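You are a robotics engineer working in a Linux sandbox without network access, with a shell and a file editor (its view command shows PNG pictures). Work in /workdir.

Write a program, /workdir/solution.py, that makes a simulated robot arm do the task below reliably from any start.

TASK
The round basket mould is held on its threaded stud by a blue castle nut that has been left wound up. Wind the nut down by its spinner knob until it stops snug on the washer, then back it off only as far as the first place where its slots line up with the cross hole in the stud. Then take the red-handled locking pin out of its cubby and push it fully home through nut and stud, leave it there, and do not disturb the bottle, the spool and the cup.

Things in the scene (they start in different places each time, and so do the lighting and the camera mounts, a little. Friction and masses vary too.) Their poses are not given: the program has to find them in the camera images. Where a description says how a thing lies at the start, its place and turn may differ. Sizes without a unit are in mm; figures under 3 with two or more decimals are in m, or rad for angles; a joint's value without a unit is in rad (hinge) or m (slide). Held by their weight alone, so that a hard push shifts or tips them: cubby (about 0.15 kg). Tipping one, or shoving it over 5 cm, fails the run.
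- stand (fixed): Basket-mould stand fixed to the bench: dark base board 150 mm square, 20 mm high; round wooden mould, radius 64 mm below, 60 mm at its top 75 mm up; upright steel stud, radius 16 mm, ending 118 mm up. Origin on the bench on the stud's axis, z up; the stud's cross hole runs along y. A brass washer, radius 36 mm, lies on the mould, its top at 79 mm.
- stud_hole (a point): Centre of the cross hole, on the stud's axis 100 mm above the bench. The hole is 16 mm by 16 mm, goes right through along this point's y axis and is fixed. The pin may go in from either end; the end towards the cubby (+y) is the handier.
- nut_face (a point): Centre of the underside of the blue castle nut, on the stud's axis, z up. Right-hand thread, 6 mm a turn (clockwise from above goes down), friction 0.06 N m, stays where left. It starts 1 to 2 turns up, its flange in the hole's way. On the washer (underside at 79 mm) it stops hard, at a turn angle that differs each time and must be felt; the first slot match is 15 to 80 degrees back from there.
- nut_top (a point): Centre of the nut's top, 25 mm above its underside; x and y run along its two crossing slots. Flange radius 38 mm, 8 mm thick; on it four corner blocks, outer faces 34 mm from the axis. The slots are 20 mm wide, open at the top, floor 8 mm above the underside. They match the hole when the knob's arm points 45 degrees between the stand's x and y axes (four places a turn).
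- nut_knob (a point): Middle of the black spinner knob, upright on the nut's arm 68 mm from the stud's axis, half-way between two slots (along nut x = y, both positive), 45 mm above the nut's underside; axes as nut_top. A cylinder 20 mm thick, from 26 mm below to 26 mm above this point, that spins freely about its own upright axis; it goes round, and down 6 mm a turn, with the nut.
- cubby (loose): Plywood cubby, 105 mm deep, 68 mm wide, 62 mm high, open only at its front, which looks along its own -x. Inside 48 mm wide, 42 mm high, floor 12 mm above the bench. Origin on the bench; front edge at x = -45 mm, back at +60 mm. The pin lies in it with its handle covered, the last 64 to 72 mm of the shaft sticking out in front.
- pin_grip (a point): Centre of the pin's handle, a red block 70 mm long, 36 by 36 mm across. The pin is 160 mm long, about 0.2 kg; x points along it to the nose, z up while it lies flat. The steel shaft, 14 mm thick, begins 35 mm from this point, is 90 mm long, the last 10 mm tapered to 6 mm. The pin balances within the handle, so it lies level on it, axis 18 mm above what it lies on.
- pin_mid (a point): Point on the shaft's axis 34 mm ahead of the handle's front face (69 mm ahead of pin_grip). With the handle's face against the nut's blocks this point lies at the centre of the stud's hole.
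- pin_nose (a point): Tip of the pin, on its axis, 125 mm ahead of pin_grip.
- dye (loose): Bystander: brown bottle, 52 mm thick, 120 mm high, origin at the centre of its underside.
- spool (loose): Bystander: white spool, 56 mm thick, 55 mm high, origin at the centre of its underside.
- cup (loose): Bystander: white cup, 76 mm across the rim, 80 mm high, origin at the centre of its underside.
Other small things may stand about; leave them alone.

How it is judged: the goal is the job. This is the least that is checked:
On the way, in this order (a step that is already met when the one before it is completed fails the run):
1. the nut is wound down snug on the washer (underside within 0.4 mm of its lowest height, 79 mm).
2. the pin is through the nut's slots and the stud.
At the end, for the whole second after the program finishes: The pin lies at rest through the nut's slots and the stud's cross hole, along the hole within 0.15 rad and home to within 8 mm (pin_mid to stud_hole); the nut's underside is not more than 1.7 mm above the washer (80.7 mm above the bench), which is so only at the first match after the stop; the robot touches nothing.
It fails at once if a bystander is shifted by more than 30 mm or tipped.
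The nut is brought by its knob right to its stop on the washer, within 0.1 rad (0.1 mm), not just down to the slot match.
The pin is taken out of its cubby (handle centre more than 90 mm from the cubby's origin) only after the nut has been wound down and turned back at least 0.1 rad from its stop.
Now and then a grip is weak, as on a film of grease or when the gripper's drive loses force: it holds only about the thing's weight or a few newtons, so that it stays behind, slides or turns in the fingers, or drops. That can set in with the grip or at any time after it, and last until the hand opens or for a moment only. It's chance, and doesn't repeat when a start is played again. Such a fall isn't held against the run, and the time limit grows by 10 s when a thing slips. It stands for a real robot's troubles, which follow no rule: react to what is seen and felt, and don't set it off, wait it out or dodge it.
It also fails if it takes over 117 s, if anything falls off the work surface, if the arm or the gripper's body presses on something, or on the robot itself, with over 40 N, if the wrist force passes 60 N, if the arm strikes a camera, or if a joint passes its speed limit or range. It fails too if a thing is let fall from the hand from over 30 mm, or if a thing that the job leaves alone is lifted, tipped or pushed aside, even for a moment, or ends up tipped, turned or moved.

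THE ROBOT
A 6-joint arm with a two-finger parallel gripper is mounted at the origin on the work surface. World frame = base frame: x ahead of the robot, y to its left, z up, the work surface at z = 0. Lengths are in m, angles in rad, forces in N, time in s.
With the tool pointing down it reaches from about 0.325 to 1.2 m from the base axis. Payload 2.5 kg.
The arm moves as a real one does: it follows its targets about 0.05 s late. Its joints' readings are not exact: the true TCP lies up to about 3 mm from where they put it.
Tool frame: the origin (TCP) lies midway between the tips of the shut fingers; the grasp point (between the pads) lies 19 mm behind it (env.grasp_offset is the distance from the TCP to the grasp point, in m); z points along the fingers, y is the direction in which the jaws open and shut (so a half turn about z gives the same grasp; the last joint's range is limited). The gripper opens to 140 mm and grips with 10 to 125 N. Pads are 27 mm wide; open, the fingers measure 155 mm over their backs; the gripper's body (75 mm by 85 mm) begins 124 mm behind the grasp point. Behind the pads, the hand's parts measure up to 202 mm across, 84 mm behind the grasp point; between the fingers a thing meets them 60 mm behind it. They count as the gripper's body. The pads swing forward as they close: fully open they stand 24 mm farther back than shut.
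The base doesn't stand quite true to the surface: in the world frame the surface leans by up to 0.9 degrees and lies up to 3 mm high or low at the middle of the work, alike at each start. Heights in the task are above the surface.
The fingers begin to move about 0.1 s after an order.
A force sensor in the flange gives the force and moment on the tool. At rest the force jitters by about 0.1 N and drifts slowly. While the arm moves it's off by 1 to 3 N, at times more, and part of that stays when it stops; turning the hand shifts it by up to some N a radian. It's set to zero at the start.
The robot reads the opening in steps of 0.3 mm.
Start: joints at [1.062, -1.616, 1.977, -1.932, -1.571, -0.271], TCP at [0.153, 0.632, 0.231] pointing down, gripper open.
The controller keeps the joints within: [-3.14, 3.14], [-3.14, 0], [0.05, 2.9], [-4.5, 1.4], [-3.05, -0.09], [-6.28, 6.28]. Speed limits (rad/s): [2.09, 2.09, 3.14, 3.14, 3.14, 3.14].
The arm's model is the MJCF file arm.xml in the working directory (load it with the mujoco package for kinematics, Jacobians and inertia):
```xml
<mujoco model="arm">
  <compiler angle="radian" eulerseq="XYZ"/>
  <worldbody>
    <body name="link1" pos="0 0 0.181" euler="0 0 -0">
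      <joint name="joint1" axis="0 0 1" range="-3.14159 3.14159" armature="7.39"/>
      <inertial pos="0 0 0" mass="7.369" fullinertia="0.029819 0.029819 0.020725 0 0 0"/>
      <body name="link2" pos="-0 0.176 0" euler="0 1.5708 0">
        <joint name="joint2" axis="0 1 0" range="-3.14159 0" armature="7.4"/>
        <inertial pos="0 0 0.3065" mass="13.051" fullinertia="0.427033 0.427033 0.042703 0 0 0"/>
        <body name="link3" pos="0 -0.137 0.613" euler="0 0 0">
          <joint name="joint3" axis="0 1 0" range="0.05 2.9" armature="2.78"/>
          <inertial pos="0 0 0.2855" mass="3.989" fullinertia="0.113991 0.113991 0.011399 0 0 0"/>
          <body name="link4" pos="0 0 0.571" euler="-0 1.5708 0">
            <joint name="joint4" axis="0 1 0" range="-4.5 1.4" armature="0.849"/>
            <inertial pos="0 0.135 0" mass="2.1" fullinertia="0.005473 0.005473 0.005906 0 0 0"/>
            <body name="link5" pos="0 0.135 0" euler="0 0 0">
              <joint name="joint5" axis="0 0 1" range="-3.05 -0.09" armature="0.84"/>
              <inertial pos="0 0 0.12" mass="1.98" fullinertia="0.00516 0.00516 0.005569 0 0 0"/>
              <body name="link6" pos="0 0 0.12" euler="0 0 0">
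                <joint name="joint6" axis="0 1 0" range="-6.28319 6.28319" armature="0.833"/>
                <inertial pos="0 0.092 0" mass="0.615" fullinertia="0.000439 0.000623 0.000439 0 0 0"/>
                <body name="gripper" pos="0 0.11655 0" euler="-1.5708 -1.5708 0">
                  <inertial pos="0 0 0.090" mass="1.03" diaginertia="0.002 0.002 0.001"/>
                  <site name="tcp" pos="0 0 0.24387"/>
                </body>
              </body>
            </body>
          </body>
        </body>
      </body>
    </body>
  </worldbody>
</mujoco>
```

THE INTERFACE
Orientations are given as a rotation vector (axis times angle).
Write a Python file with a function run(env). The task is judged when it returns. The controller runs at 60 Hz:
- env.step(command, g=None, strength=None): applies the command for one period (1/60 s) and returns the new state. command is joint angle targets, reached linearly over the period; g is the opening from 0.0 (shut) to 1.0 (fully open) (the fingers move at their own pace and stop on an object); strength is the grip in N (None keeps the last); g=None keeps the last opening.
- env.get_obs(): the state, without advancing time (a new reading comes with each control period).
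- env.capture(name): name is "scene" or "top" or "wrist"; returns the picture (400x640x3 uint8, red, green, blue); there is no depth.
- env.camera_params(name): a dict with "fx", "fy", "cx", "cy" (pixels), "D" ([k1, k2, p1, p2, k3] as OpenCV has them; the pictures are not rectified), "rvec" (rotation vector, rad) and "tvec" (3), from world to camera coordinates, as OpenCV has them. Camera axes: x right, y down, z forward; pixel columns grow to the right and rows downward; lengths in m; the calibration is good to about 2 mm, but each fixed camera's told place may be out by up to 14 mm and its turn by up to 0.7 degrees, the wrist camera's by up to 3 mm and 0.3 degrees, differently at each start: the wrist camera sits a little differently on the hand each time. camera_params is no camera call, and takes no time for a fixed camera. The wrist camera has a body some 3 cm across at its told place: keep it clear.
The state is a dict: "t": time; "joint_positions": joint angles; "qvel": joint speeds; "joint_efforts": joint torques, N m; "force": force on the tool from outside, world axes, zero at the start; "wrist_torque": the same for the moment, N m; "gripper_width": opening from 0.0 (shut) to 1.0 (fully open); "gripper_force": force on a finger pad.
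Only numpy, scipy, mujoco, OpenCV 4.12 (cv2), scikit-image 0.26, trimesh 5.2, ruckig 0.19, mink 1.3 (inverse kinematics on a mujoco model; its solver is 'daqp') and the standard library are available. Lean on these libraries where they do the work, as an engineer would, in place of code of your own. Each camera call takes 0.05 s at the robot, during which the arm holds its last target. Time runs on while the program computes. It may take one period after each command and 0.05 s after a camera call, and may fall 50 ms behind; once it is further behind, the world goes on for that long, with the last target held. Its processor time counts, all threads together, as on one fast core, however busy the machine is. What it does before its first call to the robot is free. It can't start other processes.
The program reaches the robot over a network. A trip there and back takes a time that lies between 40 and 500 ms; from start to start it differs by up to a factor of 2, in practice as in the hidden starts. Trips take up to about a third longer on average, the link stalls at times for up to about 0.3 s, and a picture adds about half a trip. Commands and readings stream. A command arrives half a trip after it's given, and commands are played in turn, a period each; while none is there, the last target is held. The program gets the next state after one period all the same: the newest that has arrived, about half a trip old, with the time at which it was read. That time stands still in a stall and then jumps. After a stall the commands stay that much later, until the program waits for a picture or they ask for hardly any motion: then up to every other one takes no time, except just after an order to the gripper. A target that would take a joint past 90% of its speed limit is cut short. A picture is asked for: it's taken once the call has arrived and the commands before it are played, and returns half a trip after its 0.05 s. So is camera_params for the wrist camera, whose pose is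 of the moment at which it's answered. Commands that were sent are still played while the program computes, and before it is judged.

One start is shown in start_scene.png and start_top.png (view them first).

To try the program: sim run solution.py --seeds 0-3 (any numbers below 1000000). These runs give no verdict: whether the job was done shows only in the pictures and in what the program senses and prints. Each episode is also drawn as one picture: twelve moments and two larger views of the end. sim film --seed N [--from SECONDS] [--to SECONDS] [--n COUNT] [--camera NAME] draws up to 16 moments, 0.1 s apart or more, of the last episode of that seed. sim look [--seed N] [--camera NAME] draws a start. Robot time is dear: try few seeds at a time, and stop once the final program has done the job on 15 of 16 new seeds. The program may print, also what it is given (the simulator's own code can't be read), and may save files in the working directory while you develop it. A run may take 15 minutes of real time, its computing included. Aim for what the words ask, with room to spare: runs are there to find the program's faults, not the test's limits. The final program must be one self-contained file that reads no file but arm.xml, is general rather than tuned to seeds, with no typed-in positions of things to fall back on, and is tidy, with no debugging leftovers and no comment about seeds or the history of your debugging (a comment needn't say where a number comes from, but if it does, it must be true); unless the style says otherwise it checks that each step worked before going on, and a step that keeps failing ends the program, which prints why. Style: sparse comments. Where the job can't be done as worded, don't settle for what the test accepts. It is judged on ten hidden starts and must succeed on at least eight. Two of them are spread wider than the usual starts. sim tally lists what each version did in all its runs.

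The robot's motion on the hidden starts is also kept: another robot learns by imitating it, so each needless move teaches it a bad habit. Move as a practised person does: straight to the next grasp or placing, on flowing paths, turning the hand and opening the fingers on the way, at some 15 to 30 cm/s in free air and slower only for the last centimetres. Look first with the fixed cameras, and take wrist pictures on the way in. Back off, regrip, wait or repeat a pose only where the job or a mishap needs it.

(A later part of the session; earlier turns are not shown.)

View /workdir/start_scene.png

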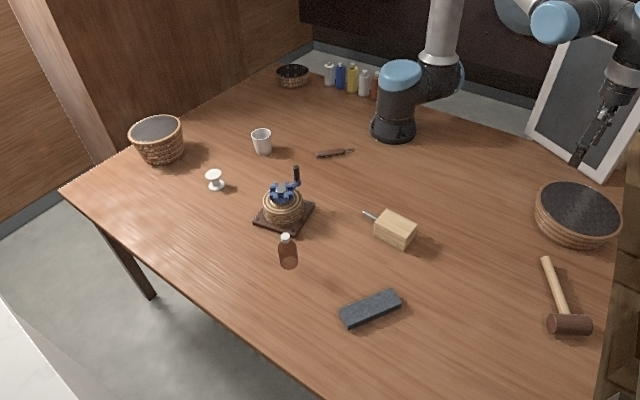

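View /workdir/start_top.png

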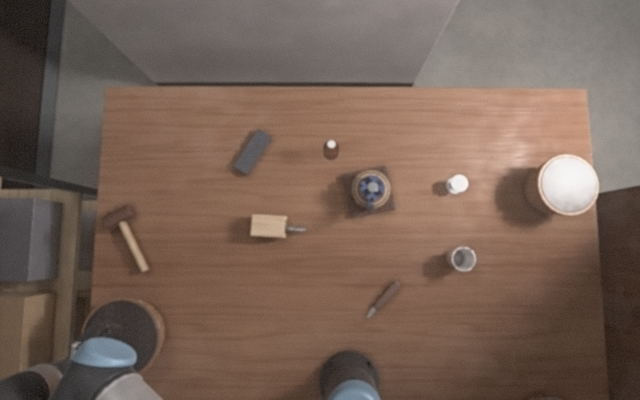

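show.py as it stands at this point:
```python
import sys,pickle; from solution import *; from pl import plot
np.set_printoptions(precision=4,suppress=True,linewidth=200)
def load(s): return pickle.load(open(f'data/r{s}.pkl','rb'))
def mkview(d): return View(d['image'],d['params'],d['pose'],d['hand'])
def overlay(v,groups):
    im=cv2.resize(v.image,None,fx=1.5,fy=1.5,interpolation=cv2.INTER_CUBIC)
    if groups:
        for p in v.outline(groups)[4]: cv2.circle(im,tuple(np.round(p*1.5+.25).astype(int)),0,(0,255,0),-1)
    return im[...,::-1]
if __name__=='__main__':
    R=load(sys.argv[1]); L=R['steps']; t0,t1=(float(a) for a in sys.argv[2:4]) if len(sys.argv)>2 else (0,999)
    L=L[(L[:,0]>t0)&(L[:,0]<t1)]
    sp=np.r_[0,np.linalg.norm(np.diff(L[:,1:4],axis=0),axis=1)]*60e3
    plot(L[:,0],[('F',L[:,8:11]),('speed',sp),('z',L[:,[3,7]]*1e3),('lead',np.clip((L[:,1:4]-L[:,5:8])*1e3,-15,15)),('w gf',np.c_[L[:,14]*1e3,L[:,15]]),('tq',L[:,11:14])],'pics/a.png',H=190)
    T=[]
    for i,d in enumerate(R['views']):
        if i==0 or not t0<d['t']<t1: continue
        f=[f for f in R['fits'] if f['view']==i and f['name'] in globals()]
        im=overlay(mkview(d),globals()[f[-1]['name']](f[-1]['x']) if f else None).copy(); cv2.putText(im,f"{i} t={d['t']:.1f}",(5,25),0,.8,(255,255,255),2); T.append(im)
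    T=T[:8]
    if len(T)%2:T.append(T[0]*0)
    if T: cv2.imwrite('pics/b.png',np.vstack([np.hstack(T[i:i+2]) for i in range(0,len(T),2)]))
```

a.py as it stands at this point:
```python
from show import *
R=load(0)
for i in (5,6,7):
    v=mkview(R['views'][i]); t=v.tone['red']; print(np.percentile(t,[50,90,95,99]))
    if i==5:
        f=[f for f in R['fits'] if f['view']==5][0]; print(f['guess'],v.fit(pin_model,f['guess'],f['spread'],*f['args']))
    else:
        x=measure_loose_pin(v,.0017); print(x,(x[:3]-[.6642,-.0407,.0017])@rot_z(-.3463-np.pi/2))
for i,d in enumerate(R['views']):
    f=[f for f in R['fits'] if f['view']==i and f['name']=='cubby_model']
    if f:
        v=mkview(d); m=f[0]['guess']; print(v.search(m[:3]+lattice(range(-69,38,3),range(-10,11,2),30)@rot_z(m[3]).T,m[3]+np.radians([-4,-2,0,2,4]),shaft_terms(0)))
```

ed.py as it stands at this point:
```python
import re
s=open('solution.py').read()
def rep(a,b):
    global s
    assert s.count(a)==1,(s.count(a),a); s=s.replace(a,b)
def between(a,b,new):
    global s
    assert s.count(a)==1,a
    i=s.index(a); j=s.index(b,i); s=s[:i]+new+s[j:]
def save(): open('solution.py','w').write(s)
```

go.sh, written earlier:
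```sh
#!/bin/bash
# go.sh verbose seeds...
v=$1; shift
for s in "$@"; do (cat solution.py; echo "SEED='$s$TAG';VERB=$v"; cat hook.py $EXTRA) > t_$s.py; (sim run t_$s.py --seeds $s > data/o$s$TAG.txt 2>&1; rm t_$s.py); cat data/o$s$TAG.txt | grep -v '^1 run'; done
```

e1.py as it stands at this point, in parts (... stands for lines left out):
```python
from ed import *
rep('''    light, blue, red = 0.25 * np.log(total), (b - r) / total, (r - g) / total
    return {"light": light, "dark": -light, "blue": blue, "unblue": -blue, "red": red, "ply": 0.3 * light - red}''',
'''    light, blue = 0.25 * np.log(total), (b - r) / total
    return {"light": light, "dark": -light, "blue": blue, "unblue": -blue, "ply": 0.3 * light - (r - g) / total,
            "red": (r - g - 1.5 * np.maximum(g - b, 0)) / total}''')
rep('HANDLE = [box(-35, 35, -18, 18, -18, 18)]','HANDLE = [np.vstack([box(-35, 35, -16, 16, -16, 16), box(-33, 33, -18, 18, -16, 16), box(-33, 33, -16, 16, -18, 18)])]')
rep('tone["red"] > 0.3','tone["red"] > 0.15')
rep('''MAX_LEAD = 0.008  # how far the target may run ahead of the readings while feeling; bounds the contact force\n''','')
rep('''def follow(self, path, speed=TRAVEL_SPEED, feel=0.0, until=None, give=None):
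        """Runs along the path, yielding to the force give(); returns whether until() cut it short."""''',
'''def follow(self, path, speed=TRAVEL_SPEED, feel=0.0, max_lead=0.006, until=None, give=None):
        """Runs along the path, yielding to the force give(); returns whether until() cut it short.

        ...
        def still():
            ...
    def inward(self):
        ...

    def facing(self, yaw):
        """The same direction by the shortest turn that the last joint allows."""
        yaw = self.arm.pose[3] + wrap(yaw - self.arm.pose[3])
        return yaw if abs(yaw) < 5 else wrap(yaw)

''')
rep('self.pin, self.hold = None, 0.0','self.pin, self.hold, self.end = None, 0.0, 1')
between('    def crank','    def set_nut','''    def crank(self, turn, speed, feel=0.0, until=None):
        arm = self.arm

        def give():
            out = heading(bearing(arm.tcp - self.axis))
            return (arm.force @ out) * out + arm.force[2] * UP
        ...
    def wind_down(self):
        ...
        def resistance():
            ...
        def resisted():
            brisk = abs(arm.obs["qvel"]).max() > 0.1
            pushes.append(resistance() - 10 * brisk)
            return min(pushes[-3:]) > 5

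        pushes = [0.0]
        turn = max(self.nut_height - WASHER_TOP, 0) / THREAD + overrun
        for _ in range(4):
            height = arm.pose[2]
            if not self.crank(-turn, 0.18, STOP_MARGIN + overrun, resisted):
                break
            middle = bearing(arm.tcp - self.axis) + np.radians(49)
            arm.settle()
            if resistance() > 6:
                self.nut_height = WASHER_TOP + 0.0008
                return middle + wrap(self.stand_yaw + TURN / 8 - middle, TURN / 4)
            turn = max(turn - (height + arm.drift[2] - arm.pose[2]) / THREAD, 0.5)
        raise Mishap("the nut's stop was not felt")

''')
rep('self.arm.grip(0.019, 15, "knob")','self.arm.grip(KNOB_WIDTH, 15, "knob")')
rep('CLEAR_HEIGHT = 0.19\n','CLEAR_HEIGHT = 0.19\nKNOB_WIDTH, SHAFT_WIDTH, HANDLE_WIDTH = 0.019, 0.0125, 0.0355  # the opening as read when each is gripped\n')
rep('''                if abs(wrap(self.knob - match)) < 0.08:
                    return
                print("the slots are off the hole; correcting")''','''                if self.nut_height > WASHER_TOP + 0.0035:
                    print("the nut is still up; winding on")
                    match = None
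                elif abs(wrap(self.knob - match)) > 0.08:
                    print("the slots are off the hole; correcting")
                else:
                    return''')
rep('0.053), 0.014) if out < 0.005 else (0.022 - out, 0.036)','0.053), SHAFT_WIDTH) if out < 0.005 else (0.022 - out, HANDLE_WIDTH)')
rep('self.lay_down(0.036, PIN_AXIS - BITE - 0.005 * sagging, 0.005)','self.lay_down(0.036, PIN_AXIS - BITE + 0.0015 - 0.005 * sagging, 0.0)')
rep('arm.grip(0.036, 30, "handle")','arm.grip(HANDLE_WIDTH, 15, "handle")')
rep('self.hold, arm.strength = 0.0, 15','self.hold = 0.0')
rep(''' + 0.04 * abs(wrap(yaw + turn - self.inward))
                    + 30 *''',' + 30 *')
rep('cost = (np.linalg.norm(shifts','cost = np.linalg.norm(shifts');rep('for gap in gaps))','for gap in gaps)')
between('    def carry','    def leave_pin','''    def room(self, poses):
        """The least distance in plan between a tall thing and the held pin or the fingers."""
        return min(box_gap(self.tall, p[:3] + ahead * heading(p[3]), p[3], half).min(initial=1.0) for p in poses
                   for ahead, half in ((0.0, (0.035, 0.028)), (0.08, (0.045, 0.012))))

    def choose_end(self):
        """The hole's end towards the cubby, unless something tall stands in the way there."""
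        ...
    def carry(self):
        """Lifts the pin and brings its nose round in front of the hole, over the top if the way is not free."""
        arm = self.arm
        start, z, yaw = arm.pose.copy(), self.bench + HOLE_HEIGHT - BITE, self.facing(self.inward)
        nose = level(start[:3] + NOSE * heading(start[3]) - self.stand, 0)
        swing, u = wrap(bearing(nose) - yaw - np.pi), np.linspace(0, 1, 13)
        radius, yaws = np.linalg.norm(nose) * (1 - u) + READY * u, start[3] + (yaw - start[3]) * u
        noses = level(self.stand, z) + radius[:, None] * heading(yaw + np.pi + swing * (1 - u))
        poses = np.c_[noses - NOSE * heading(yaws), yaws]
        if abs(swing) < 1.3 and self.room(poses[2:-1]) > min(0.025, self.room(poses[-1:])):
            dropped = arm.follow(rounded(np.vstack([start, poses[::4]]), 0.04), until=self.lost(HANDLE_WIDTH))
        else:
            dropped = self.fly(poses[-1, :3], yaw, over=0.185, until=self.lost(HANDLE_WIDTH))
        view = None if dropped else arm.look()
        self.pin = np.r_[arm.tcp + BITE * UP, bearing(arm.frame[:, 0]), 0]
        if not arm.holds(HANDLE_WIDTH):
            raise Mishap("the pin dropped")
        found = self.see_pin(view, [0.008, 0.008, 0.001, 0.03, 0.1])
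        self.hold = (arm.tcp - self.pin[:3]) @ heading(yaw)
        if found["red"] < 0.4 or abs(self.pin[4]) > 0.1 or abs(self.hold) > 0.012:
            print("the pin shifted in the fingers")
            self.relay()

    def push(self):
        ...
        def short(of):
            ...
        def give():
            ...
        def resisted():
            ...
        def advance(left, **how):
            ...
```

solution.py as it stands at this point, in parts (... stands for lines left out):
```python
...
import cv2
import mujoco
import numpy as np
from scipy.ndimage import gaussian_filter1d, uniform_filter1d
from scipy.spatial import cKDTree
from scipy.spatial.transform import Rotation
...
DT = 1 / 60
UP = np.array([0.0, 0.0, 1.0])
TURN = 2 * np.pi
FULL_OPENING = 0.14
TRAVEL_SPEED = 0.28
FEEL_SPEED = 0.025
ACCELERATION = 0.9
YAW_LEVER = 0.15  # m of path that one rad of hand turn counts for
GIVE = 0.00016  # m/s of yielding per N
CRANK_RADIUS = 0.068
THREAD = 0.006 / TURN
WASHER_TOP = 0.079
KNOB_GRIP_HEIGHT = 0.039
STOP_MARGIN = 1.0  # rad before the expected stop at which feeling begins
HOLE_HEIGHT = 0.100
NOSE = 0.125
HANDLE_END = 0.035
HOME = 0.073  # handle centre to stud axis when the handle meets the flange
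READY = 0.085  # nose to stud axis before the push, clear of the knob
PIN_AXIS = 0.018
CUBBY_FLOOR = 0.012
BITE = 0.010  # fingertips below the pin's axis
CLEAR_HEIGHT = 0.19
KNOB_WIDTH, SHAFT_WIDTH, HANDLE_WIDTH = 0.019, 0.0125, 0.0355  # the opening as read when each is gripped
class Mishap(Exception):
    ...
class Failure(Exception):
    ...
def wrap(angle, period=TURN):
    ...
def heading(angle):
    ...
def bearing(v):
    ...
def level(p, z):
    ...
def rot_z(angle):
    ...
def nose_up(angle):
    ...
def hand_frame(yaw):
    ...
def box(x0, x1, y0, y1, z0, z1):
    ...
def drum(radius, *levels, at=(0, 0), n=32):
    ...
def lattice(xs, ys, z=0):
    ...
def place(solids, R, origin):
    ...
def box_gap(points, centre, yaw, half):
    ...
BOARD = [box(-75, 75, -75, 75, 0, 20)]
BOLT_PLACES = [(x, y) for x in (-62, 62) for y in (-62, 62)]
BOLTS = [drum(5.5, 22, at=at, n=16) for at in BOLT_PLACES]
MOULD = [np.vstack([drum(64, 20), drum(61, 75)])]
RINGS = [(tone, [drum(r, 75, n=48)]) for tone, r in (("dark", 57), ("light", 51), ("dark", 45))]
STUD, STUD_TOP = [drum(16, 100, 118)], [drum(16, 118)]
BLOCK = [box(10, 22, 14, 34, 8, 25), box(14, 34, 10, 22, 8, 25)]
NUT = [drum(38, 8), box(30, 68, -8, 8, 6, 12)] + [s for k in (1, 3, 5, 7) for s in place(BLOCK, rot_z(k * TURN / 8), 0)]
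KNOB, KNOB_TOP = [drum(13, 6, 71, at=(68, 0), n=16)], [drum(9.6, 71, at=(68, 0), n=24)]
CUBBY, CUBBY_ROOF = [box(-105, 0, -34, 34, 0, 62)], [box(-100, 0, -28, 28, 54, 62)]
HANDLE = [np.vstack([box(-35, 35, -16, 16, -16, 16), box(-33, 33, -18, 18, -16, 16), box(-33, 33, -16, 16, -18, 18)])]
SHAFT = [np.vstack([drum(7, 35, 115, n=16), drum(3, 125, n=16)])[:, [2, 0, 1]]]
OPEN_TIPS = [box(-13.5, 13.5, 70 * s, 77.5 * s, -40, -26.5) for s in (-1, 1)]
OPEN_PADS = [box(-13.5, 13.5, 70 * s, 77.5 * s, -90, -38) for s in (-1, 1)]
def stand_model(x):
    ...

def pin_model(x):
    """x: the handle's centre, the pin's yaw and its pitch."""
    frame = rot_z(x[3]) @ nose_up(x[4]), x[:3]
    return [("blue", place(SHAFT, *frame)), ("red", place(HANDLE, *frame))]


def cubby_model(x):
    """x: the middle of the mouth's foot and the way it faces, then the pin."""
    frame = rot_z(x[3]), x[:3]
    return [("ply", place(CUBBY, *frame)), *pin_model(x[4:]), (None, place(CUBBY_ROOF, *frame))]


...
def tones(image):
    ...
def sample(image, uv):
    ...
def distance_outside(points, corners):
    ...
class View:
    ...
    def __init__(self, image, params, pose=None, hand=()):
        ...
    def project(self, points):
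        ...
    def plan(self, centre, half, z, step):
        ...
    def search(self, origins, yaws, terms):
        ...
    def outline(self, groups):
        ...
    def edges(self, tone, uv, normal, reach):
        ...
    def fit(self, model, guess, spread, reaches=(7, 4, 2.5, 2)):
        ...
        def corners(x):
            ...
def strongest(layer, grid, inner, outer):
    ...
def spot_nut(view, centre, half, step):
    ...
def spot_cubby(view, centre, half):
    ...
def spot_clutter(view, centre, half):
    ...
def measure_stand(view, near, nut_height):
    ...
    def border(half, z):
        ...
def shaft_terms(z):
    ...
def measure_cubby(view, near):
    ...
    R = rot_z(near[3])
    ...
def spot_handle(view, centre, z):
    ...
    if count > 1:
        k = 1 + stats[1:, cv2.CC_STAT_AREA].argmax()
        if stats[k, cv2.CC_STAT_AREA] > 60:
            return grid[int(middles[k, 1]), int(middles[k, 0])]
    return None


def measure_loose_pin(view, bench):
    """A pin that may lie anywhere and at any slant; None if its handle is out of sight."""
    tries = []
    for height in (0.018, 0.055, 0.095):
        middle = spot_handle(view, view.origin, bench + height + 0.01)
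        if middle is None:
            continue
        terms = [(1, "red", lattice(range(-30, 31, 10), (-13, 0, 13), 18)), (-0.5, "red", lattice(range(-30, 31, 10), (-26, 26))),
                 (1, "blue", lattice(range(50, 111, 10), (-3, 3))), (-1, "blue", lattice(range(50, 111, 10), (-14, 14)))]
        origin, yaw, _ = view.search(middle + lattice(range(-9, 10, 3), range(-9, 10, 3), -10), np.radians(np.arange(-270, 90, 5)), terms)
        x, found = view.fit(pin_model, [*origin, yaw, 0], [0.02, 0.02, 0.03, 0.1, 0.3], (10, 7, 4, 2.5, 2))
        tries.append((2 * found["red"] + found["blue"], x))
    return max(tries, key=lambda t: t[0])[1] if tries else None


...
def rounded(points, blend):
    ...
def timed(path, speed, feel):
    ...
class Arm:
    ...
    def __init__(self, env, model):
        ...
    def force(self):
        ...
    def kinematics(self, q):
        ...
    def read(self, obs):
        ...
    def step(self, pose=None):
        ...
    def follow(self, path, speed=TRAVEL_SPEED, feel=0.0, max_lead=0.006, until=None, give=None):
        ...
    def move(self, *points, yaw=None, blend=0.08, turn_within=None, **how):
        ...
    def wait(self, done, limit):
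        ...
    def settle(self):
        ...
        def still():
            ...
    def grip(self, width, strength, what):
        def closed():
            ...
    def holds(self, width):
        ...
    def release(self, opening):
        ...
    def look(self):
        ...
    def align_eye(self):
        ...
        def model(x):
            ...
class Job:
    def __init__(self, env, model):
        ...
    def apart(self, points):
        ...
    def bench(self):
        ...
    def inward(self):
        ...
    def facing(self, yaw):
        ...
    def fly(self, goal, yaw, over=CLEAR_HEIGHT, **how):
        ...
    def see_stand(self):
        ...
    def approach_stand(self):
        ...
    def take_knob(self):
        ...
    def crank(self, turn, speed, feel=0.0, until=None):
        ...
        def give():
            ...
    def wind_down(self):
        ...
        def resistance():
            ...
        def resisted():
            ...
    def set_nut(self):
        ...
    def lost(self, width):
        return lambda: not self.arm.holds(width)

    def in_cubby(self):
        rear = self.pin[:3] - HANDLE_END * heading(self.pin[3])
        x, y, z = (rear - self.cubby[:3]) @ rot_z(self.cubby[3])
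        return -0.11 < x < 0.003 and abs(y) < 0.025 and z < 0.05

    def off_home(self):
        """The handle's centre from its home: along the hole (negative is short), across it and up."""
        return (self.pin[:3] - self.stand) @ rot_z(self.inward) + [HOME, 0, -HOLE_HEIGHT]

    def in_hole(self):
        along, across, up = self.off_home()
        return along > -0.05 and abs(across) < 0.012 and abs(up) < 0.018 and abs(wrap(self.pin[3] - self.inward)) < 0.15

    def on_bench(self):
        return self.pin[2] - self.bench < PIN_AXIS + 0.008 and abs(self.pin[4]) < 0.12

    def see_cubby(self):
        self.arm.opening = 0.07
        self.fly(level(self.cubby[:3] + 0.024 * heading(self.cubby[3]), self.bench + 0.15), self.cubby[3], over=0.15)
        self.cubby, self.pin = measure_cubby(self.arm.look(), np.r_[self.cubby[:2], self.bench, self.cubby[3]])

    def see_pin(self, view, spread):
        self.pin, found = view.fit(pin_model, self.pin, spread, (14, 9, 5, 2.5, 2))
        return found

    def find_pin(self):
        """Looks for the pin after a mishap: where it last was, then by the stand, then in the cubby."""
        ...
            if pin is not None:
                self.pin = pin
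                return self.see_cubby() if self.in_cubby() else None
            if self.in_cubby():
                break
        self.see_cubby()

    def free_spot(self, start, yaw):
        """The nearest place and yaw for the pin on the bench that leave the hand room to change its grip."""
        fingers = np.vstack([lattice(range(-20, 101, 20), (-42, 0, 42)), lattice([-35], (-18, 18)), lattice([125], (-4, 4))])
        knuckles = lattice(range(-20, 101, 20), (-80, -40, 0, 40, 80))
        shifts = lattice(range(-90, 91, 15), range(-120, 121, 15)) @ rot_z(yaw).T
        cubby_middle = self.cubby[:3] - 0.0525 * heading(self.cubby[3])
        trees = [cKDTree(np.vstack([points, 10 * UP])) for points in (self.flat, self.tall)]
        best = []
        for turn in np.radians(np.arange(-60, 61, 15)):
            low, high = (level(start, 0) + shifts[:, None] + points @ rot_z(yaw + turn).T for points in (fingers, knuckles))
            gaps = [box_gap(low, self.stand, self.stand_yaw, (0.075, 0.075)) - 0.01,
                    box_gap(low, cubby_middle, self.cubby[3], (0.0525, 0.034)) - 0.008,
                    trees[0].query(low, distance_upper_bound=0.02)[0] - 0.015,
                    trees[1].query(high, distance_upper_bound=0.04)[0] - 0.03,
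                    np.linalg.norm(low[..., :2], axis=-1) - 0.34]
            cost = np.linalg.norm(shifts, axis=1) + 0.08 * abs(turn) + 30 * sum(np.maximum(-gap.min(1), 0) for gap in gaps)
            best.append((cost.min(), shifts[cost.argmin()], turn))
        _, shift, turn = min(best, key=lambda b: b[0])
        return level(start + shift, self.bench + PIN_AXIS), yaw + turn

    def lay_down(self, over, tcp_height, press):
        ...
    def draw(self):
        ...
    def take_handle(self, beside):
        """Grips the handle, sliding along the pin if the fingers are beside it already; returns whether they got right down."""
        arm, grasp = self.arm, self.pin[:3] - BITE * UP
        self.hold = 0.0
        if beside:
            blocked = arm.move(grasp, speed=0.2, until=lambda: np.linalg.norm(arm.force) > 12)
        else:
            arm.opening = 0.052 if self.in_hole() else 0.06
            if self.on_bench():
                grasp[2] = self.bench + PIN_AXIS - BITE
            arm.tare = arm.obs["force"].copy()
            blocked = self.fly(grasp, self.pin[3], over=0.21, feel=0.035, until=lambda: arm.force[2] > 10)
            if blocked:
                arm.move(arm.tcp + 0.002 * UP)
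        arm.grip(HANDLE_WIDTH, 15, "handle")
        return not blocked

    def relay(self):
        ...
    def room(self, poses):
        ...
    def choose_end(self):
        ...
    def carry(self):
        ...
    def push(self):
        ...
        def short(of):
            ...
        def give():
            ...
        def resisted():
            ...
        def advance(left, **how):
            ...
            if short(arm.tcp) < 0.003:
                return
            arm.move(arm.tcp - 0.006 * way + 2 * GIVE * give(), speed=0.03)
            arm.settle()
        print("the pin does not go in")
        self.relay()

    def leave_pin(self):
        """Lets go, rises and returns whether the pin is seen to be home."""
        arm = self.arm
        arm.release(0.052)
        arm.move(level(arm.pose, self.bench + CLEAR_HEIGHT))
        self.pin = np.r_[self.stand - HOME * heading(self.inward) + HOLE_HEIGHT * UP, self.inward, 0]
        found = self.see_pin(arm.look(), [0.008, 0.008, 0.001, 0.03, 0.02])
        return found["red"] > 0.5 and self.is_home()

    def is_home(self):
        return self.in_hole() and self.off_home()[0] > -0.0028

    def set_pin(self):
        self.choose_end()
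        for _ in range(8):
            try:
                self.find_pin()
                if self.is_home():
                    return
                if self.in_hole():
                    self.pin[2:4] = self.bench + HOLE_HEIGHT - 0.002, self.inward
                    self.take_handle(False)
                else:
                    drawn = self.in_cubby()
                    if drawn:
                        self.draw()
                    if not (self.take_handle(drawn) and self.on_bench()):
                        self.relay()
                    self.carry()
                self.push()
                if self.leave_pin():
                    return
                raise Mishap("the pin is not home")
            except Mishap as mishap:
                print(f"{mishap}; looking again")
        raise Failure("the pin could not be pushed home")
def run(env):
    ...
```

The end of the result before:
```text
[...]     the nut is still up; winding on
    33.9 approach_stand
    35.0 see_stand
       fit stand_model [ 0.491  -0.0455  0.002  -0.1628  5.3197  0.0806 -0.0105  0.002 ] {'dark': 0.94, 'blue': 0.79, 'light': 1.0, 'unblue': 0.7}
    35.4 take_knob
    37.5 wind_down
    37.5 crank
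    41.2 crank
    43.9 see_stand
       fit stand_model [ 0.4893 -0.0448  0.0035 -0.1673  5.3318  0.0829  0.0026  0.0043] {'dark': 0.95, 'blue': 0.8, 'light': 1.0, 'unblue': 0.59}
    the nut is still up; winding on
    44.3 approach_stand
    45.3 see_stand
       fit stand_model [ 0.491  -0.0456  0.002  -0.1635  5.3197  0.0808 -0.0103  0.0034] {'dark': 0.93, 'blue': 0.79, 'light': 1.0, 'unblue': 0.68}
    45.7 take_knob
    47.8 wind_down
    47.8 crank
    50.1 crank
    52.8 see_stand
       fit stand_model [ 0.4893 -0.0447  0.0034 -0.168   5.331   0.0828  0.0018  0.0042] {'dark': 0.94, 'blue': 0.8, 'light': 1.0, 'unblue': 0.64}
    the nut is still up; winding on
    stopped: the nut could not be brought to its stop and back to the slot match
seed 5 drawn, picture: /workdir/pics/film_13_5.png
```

```bash
cd /workdir; python show.py 5 4 16; cat > a.py <<'E'
from show import *
R=load(0);T=[]
for i in (5,6,7):
    v=mkview(R['views'][i])
    if i==5:
        f=[f for f in R['fits'] if f['view']==5][0]; x,_=v.fit(pin_model,f['guess'],f['spread'],*f['args'])
    else: x,q=v.fit(pin_model,np.r_[np.array([.6642,-.0407,.1017])-.073*heading(-1.917),-1.917,0],[.008,.008,.001,.03,.02],(14,9,5,2.5,2)); print(x,q,(x[:3]-[.6642,-.0407,.0017])@rot_z(-.3463-np.pi/2))
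    im=cv2.resize(v.image,None,fx=3,fy=3,interpolation=cv2.INTER_CUBIC); t=cv2.resize(np.uint8(np.clip(v.tone['red']*800+50,0,255)),None,fx=3,fy=3,interpolation=cv2.INTER_CUBIC)
    for p in v.outline(pin_model(x))[4]: cv2.circle(im,tuple(np.round(p*3+1).astype(int)),1,(0,255,0),-1)
    T+= [im[:1050,840:1140,::-1],np.dstack([t]*3)[:1050,840:1140]]
cv2.imwrite('pics/b.png',np.hstack(T))
E
python a.py
```

View /workdir/pics/a.png

View /workdir/pics/b.png

```text
[ 0.6822  0.0294  0.1015 -1.8193 -0.0008] {'blue': np.float64(0.22123893805309736), 'red': np.float64(0.5454545454545454)} [-0.0721 -0.0069  0.0998]
[ 0.6821  0.0301  0.1013 -1.855  -0.0011] {'blue': np.float64(0.013888888888888888), 'red': np.float64(0.6666666666666666)} [-0.0727 -0.0072  0.0996]
```

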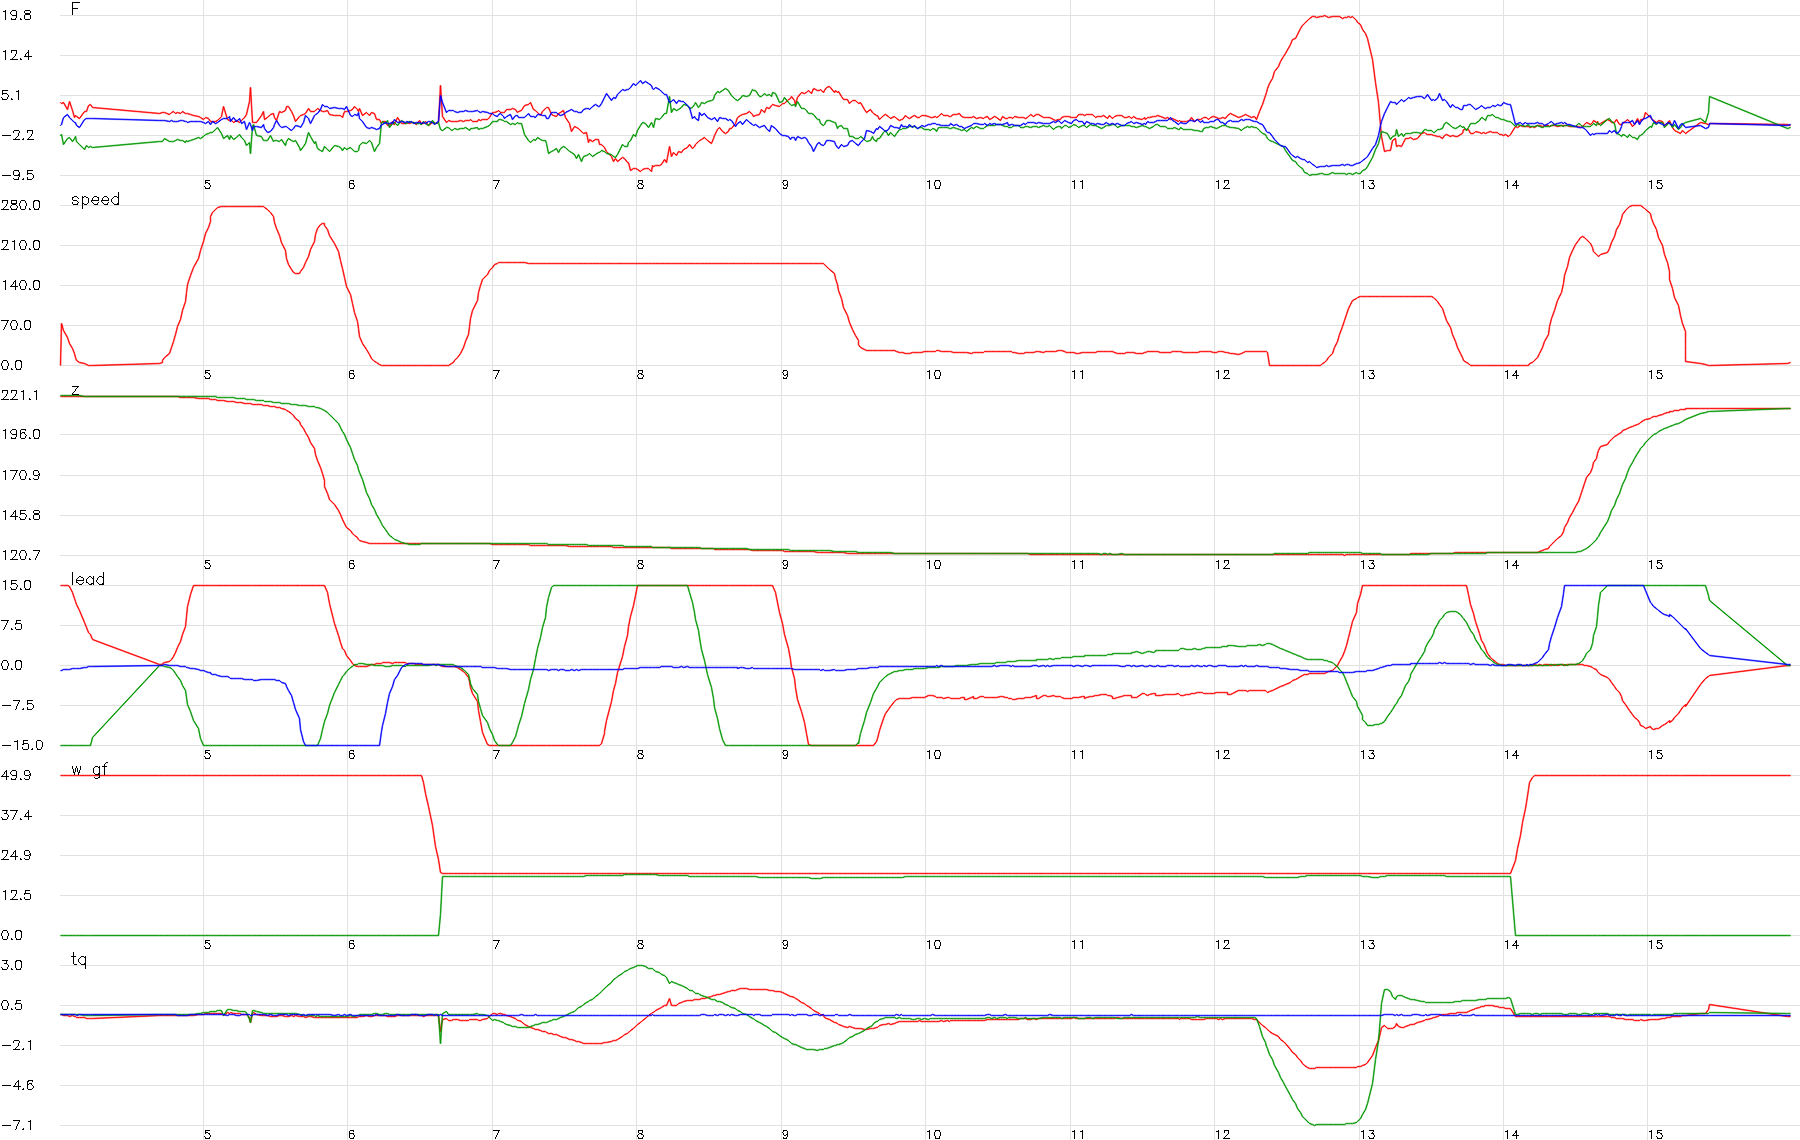

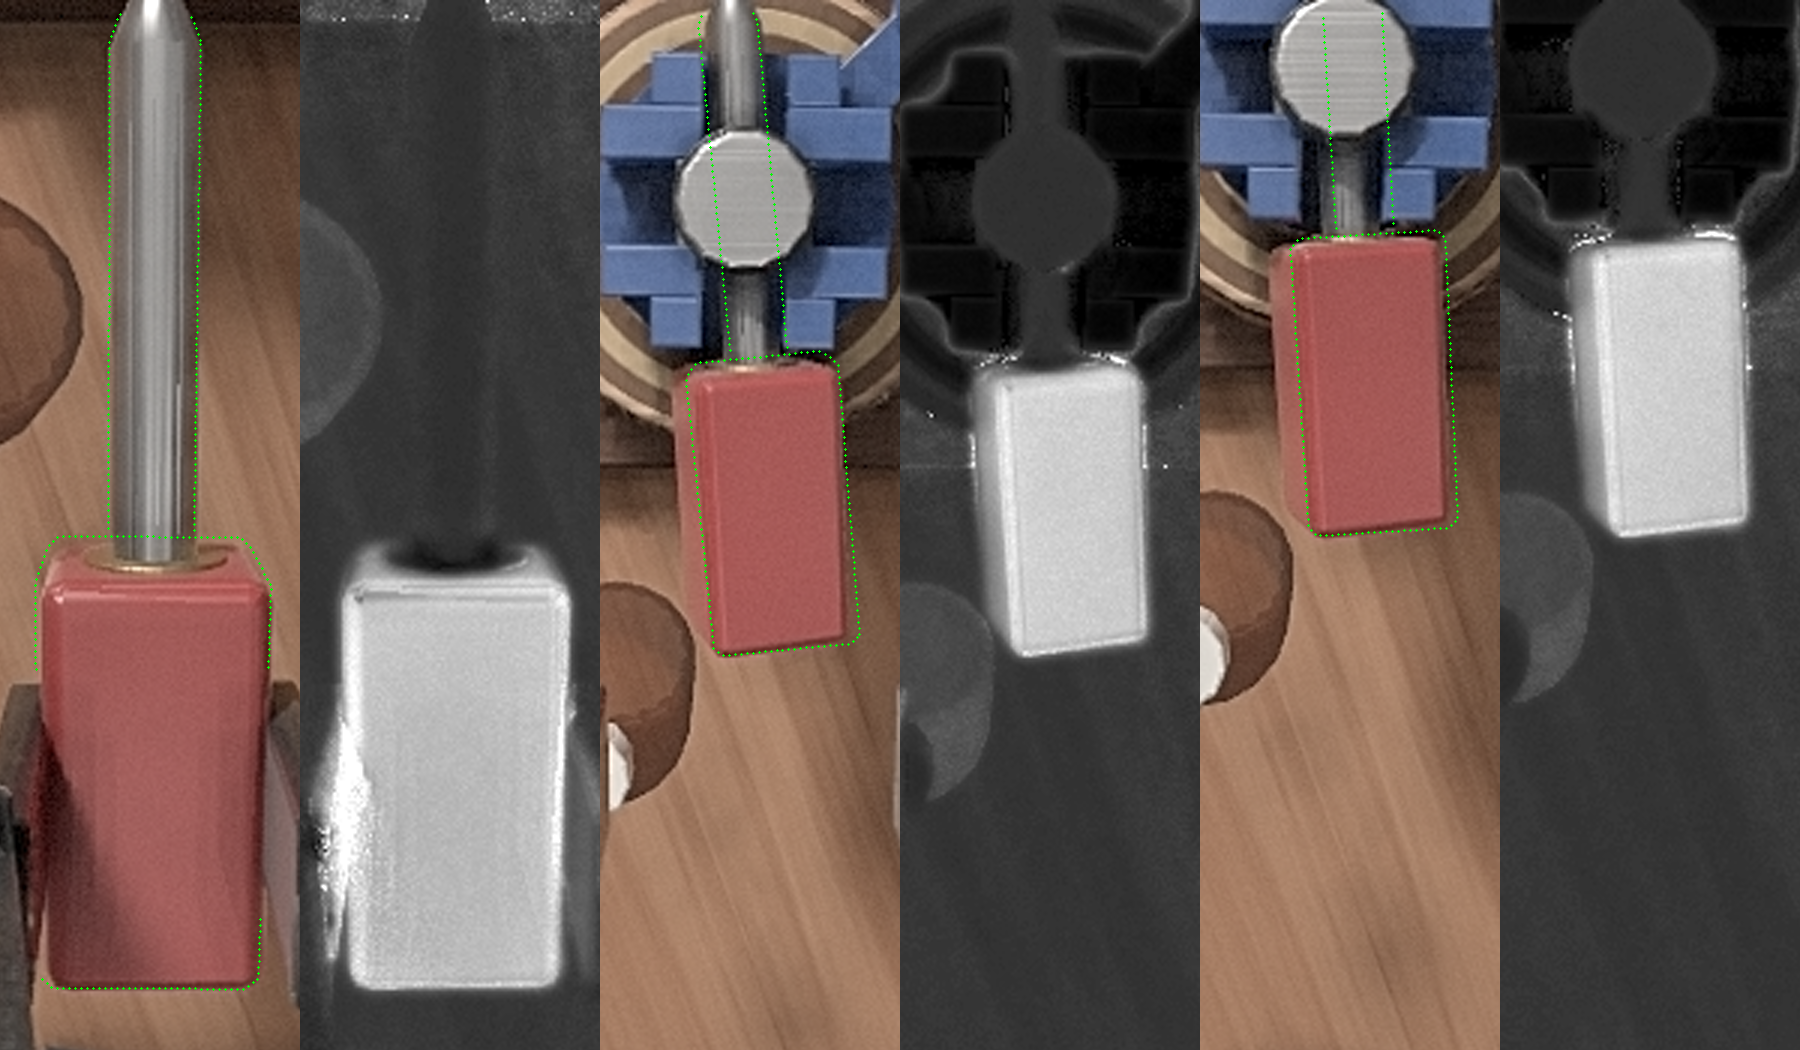

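```bash
cd /workdir; cat > e1.py <<'E'
from ed import *
rep('''                if self.nut_height > WASHER_TOP + 0.0035:
                    print("the nut is still up; winding on")
                    match = None
                elif abs(wrap(self.knob - match)) > 0.08:
                    print("the slots are off the hole; correcting")
                else:
                    return''','''                if abs(wrap(self.knob - match)) < 0.08:
                    return
                print("the slots are off the hole; correcting")''')
rep('"red": (r - g - 1.5 * np.maximum(g - b, 0)) / total}','"red": np.clip((r - g - 1.5 * np.maximum(g - b, 0)) / total, 0, 0.18)}')
rep('tone["red"] > 0.15','tone["red"] > 0.14')
rep('''def cubby_model(x):''','''def seated_model(stand, inward):
    def model(x):
        """x: the handle's distance from the stud's axis, and its yaw, pitch and roll in the hole."""
        R = rot_z(inward + x[1]) @ Rotation.from_euler("xy", [x[3], -x[2]]).as_matrix()
        return [("red", place(HANDLE, R, stand + HOLE_HEIGHT * UP - x[0] * R[:, 0]))]
    return model


def cubby_model(x):''')
rep('''def measure_loose_pin''','''def measure_seated_pin(view, stand, inward):
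    """The handle's distance from the stud's axis if the pin is in the hole, else None."""
    middle = spot_handle(view, stand, stand[2] + HOLE_HEIGHT + 0.012)
    if middle is None:
        return None
    along, across, _ = (middle - stand) @ rot_z(inward)
    if abs(across) > 0.018 or not 0.06 < -along < NOSE:
        return None
    x, found = max((view.fit(seated_model(stand, inward), [-along, 0, 0.03, roll], [0.01, 0.02, 0.02, 0.3], (8, 5, 2.5, 2))
                    for roll in (-0.4, 0, 0.4)), key=lambda fit: fit[1]["red"])
    return x[0] if found["red"] > 0.5 and max(abs(x[1:3])) < 0.16 else None


def measure_loose_pin''')
between('    def off_home','    def on_bench','')
between('    def see_pin','    def free_spot','''    def see_seated(self, view):
        self.depth = measure_seated_pin(view, self.stand, self.inward)
        if self.depth is not None:
            self.pin = np.r_[self.stand + HOLE_HEIGHT * UP - self.depth * heading(self.inward), self.inward, 0]
        return self.depth is not None

    def find_pin(self):
        """Looks for the pin after a mishap: where it last was, then by the stand, then in the cubby."""
        arm = self.arm
        if self.pin is None:
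            return self.see_cubby()
        if arm.opening == 0:
            arm.release(max(arm.width + 0.016, 0.05))
        for spot in (self.pin[:3], self.stand - 0.1 * heading(self.inward)):
            self.fly(level(spot - 0.03 * heading(arm.pose[3]), self.bench + 0.21), arm.pose[3])
            view = arm.look()
            if self.see_seated(view):
                return
            pin = measure_loose_pin(view, self.bench)
            if pin is not None:
                self.pin = pin
                if not self.in_cubby():
                    return
            if self.in_cubby():
                break
        self.see_cubby()

''')
rep('''        found = self.see_pin(view, [0.008, 0.008, 0.001, 0.03, 0.1])
''','''        self.pin, found = view.fit(pin_model, self.pin, [0.008, 0.008, 0.001, 0.03, 0.1], (14, 9, 5, 2.5, 2))
''')
rep('0.052 if self.in_hole() else 0.06','0.06 if self.depth is None else 0.056')
rep('self.pin, self.hold, self.end = None, 0.0, 1','''self.pin = None
        self.hold = 0.0  # how far the fingers are ahead of the handle's centre
        self.end = 1  # the end of the hole at which the pin goes in, as a sign of the stand's y
        self.depth = None  # handle centre to stud axis while the pin is seen in the hole''')
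between('    def leave_pin','def run','''    def leave_pin(self):
        self.arm.release(0.052)
        self.arm.move(level(self.arm.pose, self.bench + CLEAR_HEIGHT))
        self.see_seated(self.arm.look())

    def set_pin(self):
        self.choose_end()
        for _ in range(8):
            try:
                if self.depth is None:
                    self.find_pin()
                if self.depth is None:
                    drawn = self.in_cubby()
                    if drawn:
                        self.draw()
                    if not (self.take_handle(drawn) and self.on_bench()):
                        self.relay()
                    self.carry()
                elif self.depth < HOME + 0.0025:
                    return
                else:
                    self.take_handle(False)
                self.push()
                self.leave_pin()
            except Mishap as mishap:
                self.depth = None
                print(f"{mishap}; looking again")
        raise Failure("the pin could not be pushed home")


''')
save()
E
python e1.py; cat > a.py <<'E'
from show import *
R=load(0)
for i in (6,7):
    v=mkview(R['views'][i]); st=np.array([.6642,-.0407,.0017]);print(measure_seated_pin(v,st,-1.917))
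    for r in (-.4,0,.4): print(v.fit(seated_model(st,-1.917),[.073,0,.03,r],[.01,.02,.02,.3],(8,5,2.5,2)))
E
python a.py; EXTRA=x1.py ./go.sh 1 5; ./go.sh 1 1 7
```

```text
0.07267778008335386
(array([ 0.0739,  0.0569,  0.0316, -0.272 ]), {'red': np.float64(0.5238095238095238)})
(array([0.0727, 0.0489, 0.0334, 0.1684]), {'red': np.float64(0.6643835616438356)})
(array([0.0728, 0.0387, 0.03  , 0.2573]), {'red': np.float64(0.5986394557823129)})
0.07287237333653812
(array([ 0.0728,  0.0538,  0.026 , -0.2764]), {'red': np.float64(0.62)})
(array([0.073 , 0.0358, 0.0265, 0.2459]), {'red': np.float64(0.66)})
(array([0.073 , 0.0378, 0.03  , 0.2668]), {'red': np.float64(0.6)})
seed 5: ran (96.76 s, 0.94 s of it while the program computed)
  peaks (forces smoothed over 0.04 s; joint_speed as a share of its limit): {'wrist_N': 48.74, 'joint_speed': 0.33}
  printed:
       fit model [0.0012 0.0009 0.0013] {'dark': 0.78}
       fit <lambda> [0.5709 0.237  4.6579] {'ply': 0.96}
    0.5 approach_stand
    4.2 see_stand
       fit stand_model [ 0.4908 -0.0455  0.0024 -0.1636  5.5038  0.0866 -0.01    0.0006] {'dark': 0.91, 'blue': 0.75, 'light': 1.0, 'unblue': 0.87}
    4.7 take_knob
    6.8 wind_down
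    6.8 crank
    12.6 crank
    15.3 see_stand
       fit stand_model [ 0.4893 -0.0446  0.0034 -0.1661  5.3275  0.0829  0.0026  0.0045] {'dark': 0.93, 'blue': 0.83, 'light': 1.0, 'unblue': 0.63}
    15.7 find_pin
    15.7 see_cubby
       fit cubby_model [0.5694 0.2353 0.0035 4.6437 0.5717 0.3011 0.0334 4.6334 0.    ] {'ply': 0.97, 'blue': 0.46, 'red': 0.0}
    17.3 draw
    20.3 lay_down
    21.2 take_handle
    22.4 carry
       fit pin_model [ 0.5232  0.1606  0.1029 -1.7374 -0.2145] {'blue': 0.58, 'red': 0.52}
    the pin shifted in the fingers
    23.9 relay
    23.9 lay_down
    the pin was laid down again; looking again
    26.5 find_pin
       fit pin_model [ 0.5234  0.1624  0.0115 -1.7372  0.0594] {'blue': 0.64, 'red': 0.9}
       fit pin_model [ 0.5234  0.1623  0.0124 -1.7376  0.061 ] {'blue': 0.65, 'red': 0.9}
       fit pin_model [ 0.5234  0.1622  0.0129 -1.7377  0.0572] {'blue': 0.64, 'red': 0.9}
    28.2 take_handle
    31.9 carry
       fit pin_model [ 0.5233  0.161   0.1026 -1.7324 -0.1701] {'blue': 0.69, 'red': 0.52}
    the pin shifted in the fingers
    33.1 relay
    33.5 lay_down
    the pin was laid down again; looking again
    36.5 find_pin
       fit pin_model [ 0.525   0.1734  0.0099 -1.7327 -0.0175] {'blue': 0.59, 'red': 0.99}
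       fit pin_model [ 0.525   0.1733  0.0104 -1.7329 -0.0185] {'blue': 0.59, 'red': 0.99}
       fit pin_model [ 0.5249  0.1724  0.0121 -1.7345  0.0529] {'blue': 0.62, 'red': 0.9}
    38.3 take_handle
    42.0 carry
       fit pin_model [ 0.523   0.16    0.103  -1.7318 -0.2147] {'blue': 0.61, 'red': 0.54}
    the pin shifted in the fingers
    43.3 relay
    43.3 lay_down
    the pin was laid down again; looking again
    46.0 find_pin
       fit pin_model [ 0.5232  0.1622  0.0112 -1.7337 -0.0132] {'blue': 0.55, 'red': 0.99}
       fit pin_model [ 0.5232  0.1621  0.0121 -1.7341 -0.0196] {'blue': 0.56, 'red': 0.99}
       fit pin_model [ 0.5232  0.1621  0.0125 -1.734  -0.023 ] {'blue': 0.56, 'red': 0.99}
    47.7 take_handle
    51.4 carry
       fit pin_model [ 0.5232  0.1604  0.1028 -1.7324 -0.1856] {'blue': 0.64, 'red': 0.52}
    the pin shifted in the fingers
    52.5 relay
    52.9 lay_down
    the pin was laid down again; looking again
    56.3 find_pin
       fit pin_model [ 0.5249  0.1728  0.0103 -1.7332 -0.0105] {'blue': 0.54, 'red': 1.0}
       fit pin_model [ 0.5249  0.1727  0.0108 -1.7334 -0.0136] {'blue': 0.54, 'red': 1.0}
       fit pin_model [ 0.5249  0.1726  0.012  -1.7338 -0.0219] {'blue': 0.53, 'red': 1.0}
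    58.1 take_handle
    62.1 carry
       fit pin_model [ 0.5232  0.16    0.1028 -1.7327 -0.1767] {'blue': 0.7, 'red': 0.52}
    the pin shifted in the fingers
    63.4 relay
    63.4 lay_down
    the pin was laid down again; looking again
    66.1 find_pin
       fit pin_model [ 0.5232  0.1625  0.0108 -1.7348 -0.0241] {'blue': 0.53, 'red': 1.0}
       fit pin_model [ 0.523   0.1614  0.0121 -1.7349  0.0795] {'blue': 0.69, 'red': 0.91}
       fit pin_model [ 0.5231  0.1614  0.0124 -1.7353  0.0492] {'blue': 0.65, 'red': 0.98}
    67.7 take_handle
    71.5 carry
       fit pin_model [ 0.5235  0.1614  0.1026 -1.7352 -0.1927] {'blue': 0.69, 'red': 0.47}
    the pin shifted in the fingers
    72.7 relay
    73.0 lay_down
    the pin was laid down again; looking again
    76.0 find_pin
       fit pin_model [ 0.5273  0.1736  0.0114 -1.7372 -0.0156] {'blue': 0.58, 'red': 0.98}
       fit pin_model [ 0.5273  0.1734  0.0126 -1.7377 -0.023 ] {'blue': 0.56, 'red': 0.98}
       fit pin_model [ 0.5273  0.1734  0.013  -1.7378 -0.0269] {'blue': 0.57, 'red': 0.97}
    77.7 take_handle
    81.6 carry
       fit pin_model [ 0.5232  0.1602  0.1029 -1.7333 -0.1994] {'blue': 0.67, 'red': 0.52}
    the pin shifted in the fingers
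    82.9 relay
    82.9 lay_down
    the pin was laid down again; looking again
    85.6 find_pin
       fit pin_model [ 0.5232  0.1627  0.0101 -1.7339 -0.0163] {'blue': 0.56, 'red': 1.0}
       fit pin_model [ 0.5231  0.1616  0.012  -1.7353  0.0482] {'blue': 0.63, 'red': 0.99}
       fit pin_model [ 0.5231  0.1616  0.0121 -1.7353  0.0461] {'blue': 0.62, 'red': 0.99}
    87.4 take_handle
    91.3 carry
       fit pin_model [ 0.5234  0.1614  0.1023 -1.7333 -0.1689] {'blue': 0.7, 'red': 0.49}
    the pin shifted in the fingers
    92.6 relay
    92.6 lay_down
    the pin was laid down again; looking again
    stopped: the pin could not be pushed home
seed 5 drawn, picture: /workdir/pics/film_14_5.png
seed 1: ran (50.64 s, 0.38 s of it while the program computed)
  peaks (forces smoothed over 0.04 s; joint_speed as a share of its limit): {'wrist_N': 42.48, 'joint_speed': 0.38}
  printed:
       fit model [-0.002  -0.0019 -0.0004] {'dark': 0.83}
       fit <lambda> [0.5431 0.3533 4.8911] {'ply': 0.82}
    0.4 approach_stand
    4.1 see_stand
       fit stand_model [ 0.4485 -0.0693  0.0047  0.3025  2.0426  0.0856  0.0219 -0.0023] {'dark': 0.9, 'blue': 0.75, 'light': 1.0, 'unblue': 0.32}
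    4.4 take_knob
    6.2 wind_down
    6.2 crank
    the nut's stop was not felt; looking again
    17.6 approach_stand
    19.0 see_stand
       fit stand_model [ 0.4504 -0.0697  0.0032  0.308   5.69    0.0802 -0.0004  0.0033] {'dark': 0.87, 'blue': 0.8, 'light': 1.0, 'unblue': 0.41}
    19.4 take_knob
    21.4 wind_down
    21.4 crank
    23.9 crank
    26.3 see_stand
       fit stand_model [ 0.4495 -0.0693  0.0032  0.3054  5.7887  0.0804  0.006   0.0045] {'dark': 0.9, 'blue': 0.88, 'light': 1.0, 'unblue': 0.39}
    26.6 find_pin
    26.6 see_cubby
       fit cubby_model [ 0.5513  0.3353  0.0033  4.8719  0.5437  0.3959  0.0332  4.8482 -0.    ] {'ply': 0.9, 'blue': 0.8, 'red': 0.0}
    28.7 draw
    31.5 lay_down
    32.3 take_handle
    33.6 carry
       fit pin_model [ 0.3864  0.1291  0.1021 -1.2539 -0.2617] {'blue': 0.7, 'red': 0.47}
    the pin shifted in the fingers
    35.6 relay
    35.9 lay_down
    the pin was laid down again; looking again
    38.4 find_pin
       fit pin_model [ 0.3847  0.1415  0.0149 -1.2634 -0.01  ] {'blue': 0.93, 'red': 1.0}
       fit pin_model [ 0.3848  0.1414  0.0155 -1.2635 -0.012 ] {'blue': 0.94, 'red': 1.0}
       fit pin_model [ 0.3848  0.1414  0.0159 -1.2635 -0.0151] {'blue': 0.93, 'red': 1.0}
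    39.9 take_handle
    43.4 carry
       fit pin_model [ 0.3862  0.1289  0.1022 -1.2529 -0.0757] {'blue': 0.66, 'red': 0.57}
    44.6 push
    47.7 leave_pin
       fit model [0.0727 0.0001 0.051  0.0144] {'red': 0.77}
       fit model [ 0.0722 -0.0035  0.0342  0.0152] {'red': 0.81}
       fit model [0.0728 0.001  0.0528 0.0145] {'red': 0.77}
    done: the nut is at the first match after its stop and the pin is home
seed 1 drawn, picture: /workdir/pics/film_15_1.png
seed 7: stopped at 23.63 s: the force at the wrist passed 60 N (23.63 s, 0.23 s of it while the program computed)
  peaks (forces smoothed over 0.04 s; joint_speed as a share of its limit): {'wrist_N': 68.33, 'joint_speed': 0.32}
  printed:
       fit model [-0.0012 -0.0005 -0.0009] {'dark': 0.81}
       fit <lambda> [0.4102 0.2554 4.4543] {'ply': 0.95}
    0.4 approach_stand
    3.9 see_stand
       fit stand_model [ 0.4857 -0.0051  0.0029 -0.202   2.8812  0.0879  0.0061 -0.0047] {'dark': 0.74, 'blue': 0.84, 'light': 1.0, 'unblue': 0.66}
    4.2 take_knob
    5.9 wind_down
    5.9 crank
    18.8 crank
    21.0 see_stand
       fit stand_model [ 0.4852 -0.0056  0.0033 -0.1959  5.2833  0.0787  0.0126  0.0059] {'dark': 0.82, 'blue': 0.8, 'light': 1.0, 'unblue': 0.55}
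    21.3 find_pin
    21.3 see_cubby
       fit cubby_model [ 0.4175  0.2736  0.0034  4.4401  0.4265  0.3123  0.0333  4.4834 -0.    ] {'ply': 0.59, 'blue': 0.68, 'red': 0.0}
    22.9 draw
seed 7 drawn, picture: /workdir/pics/film_16_7.png
```

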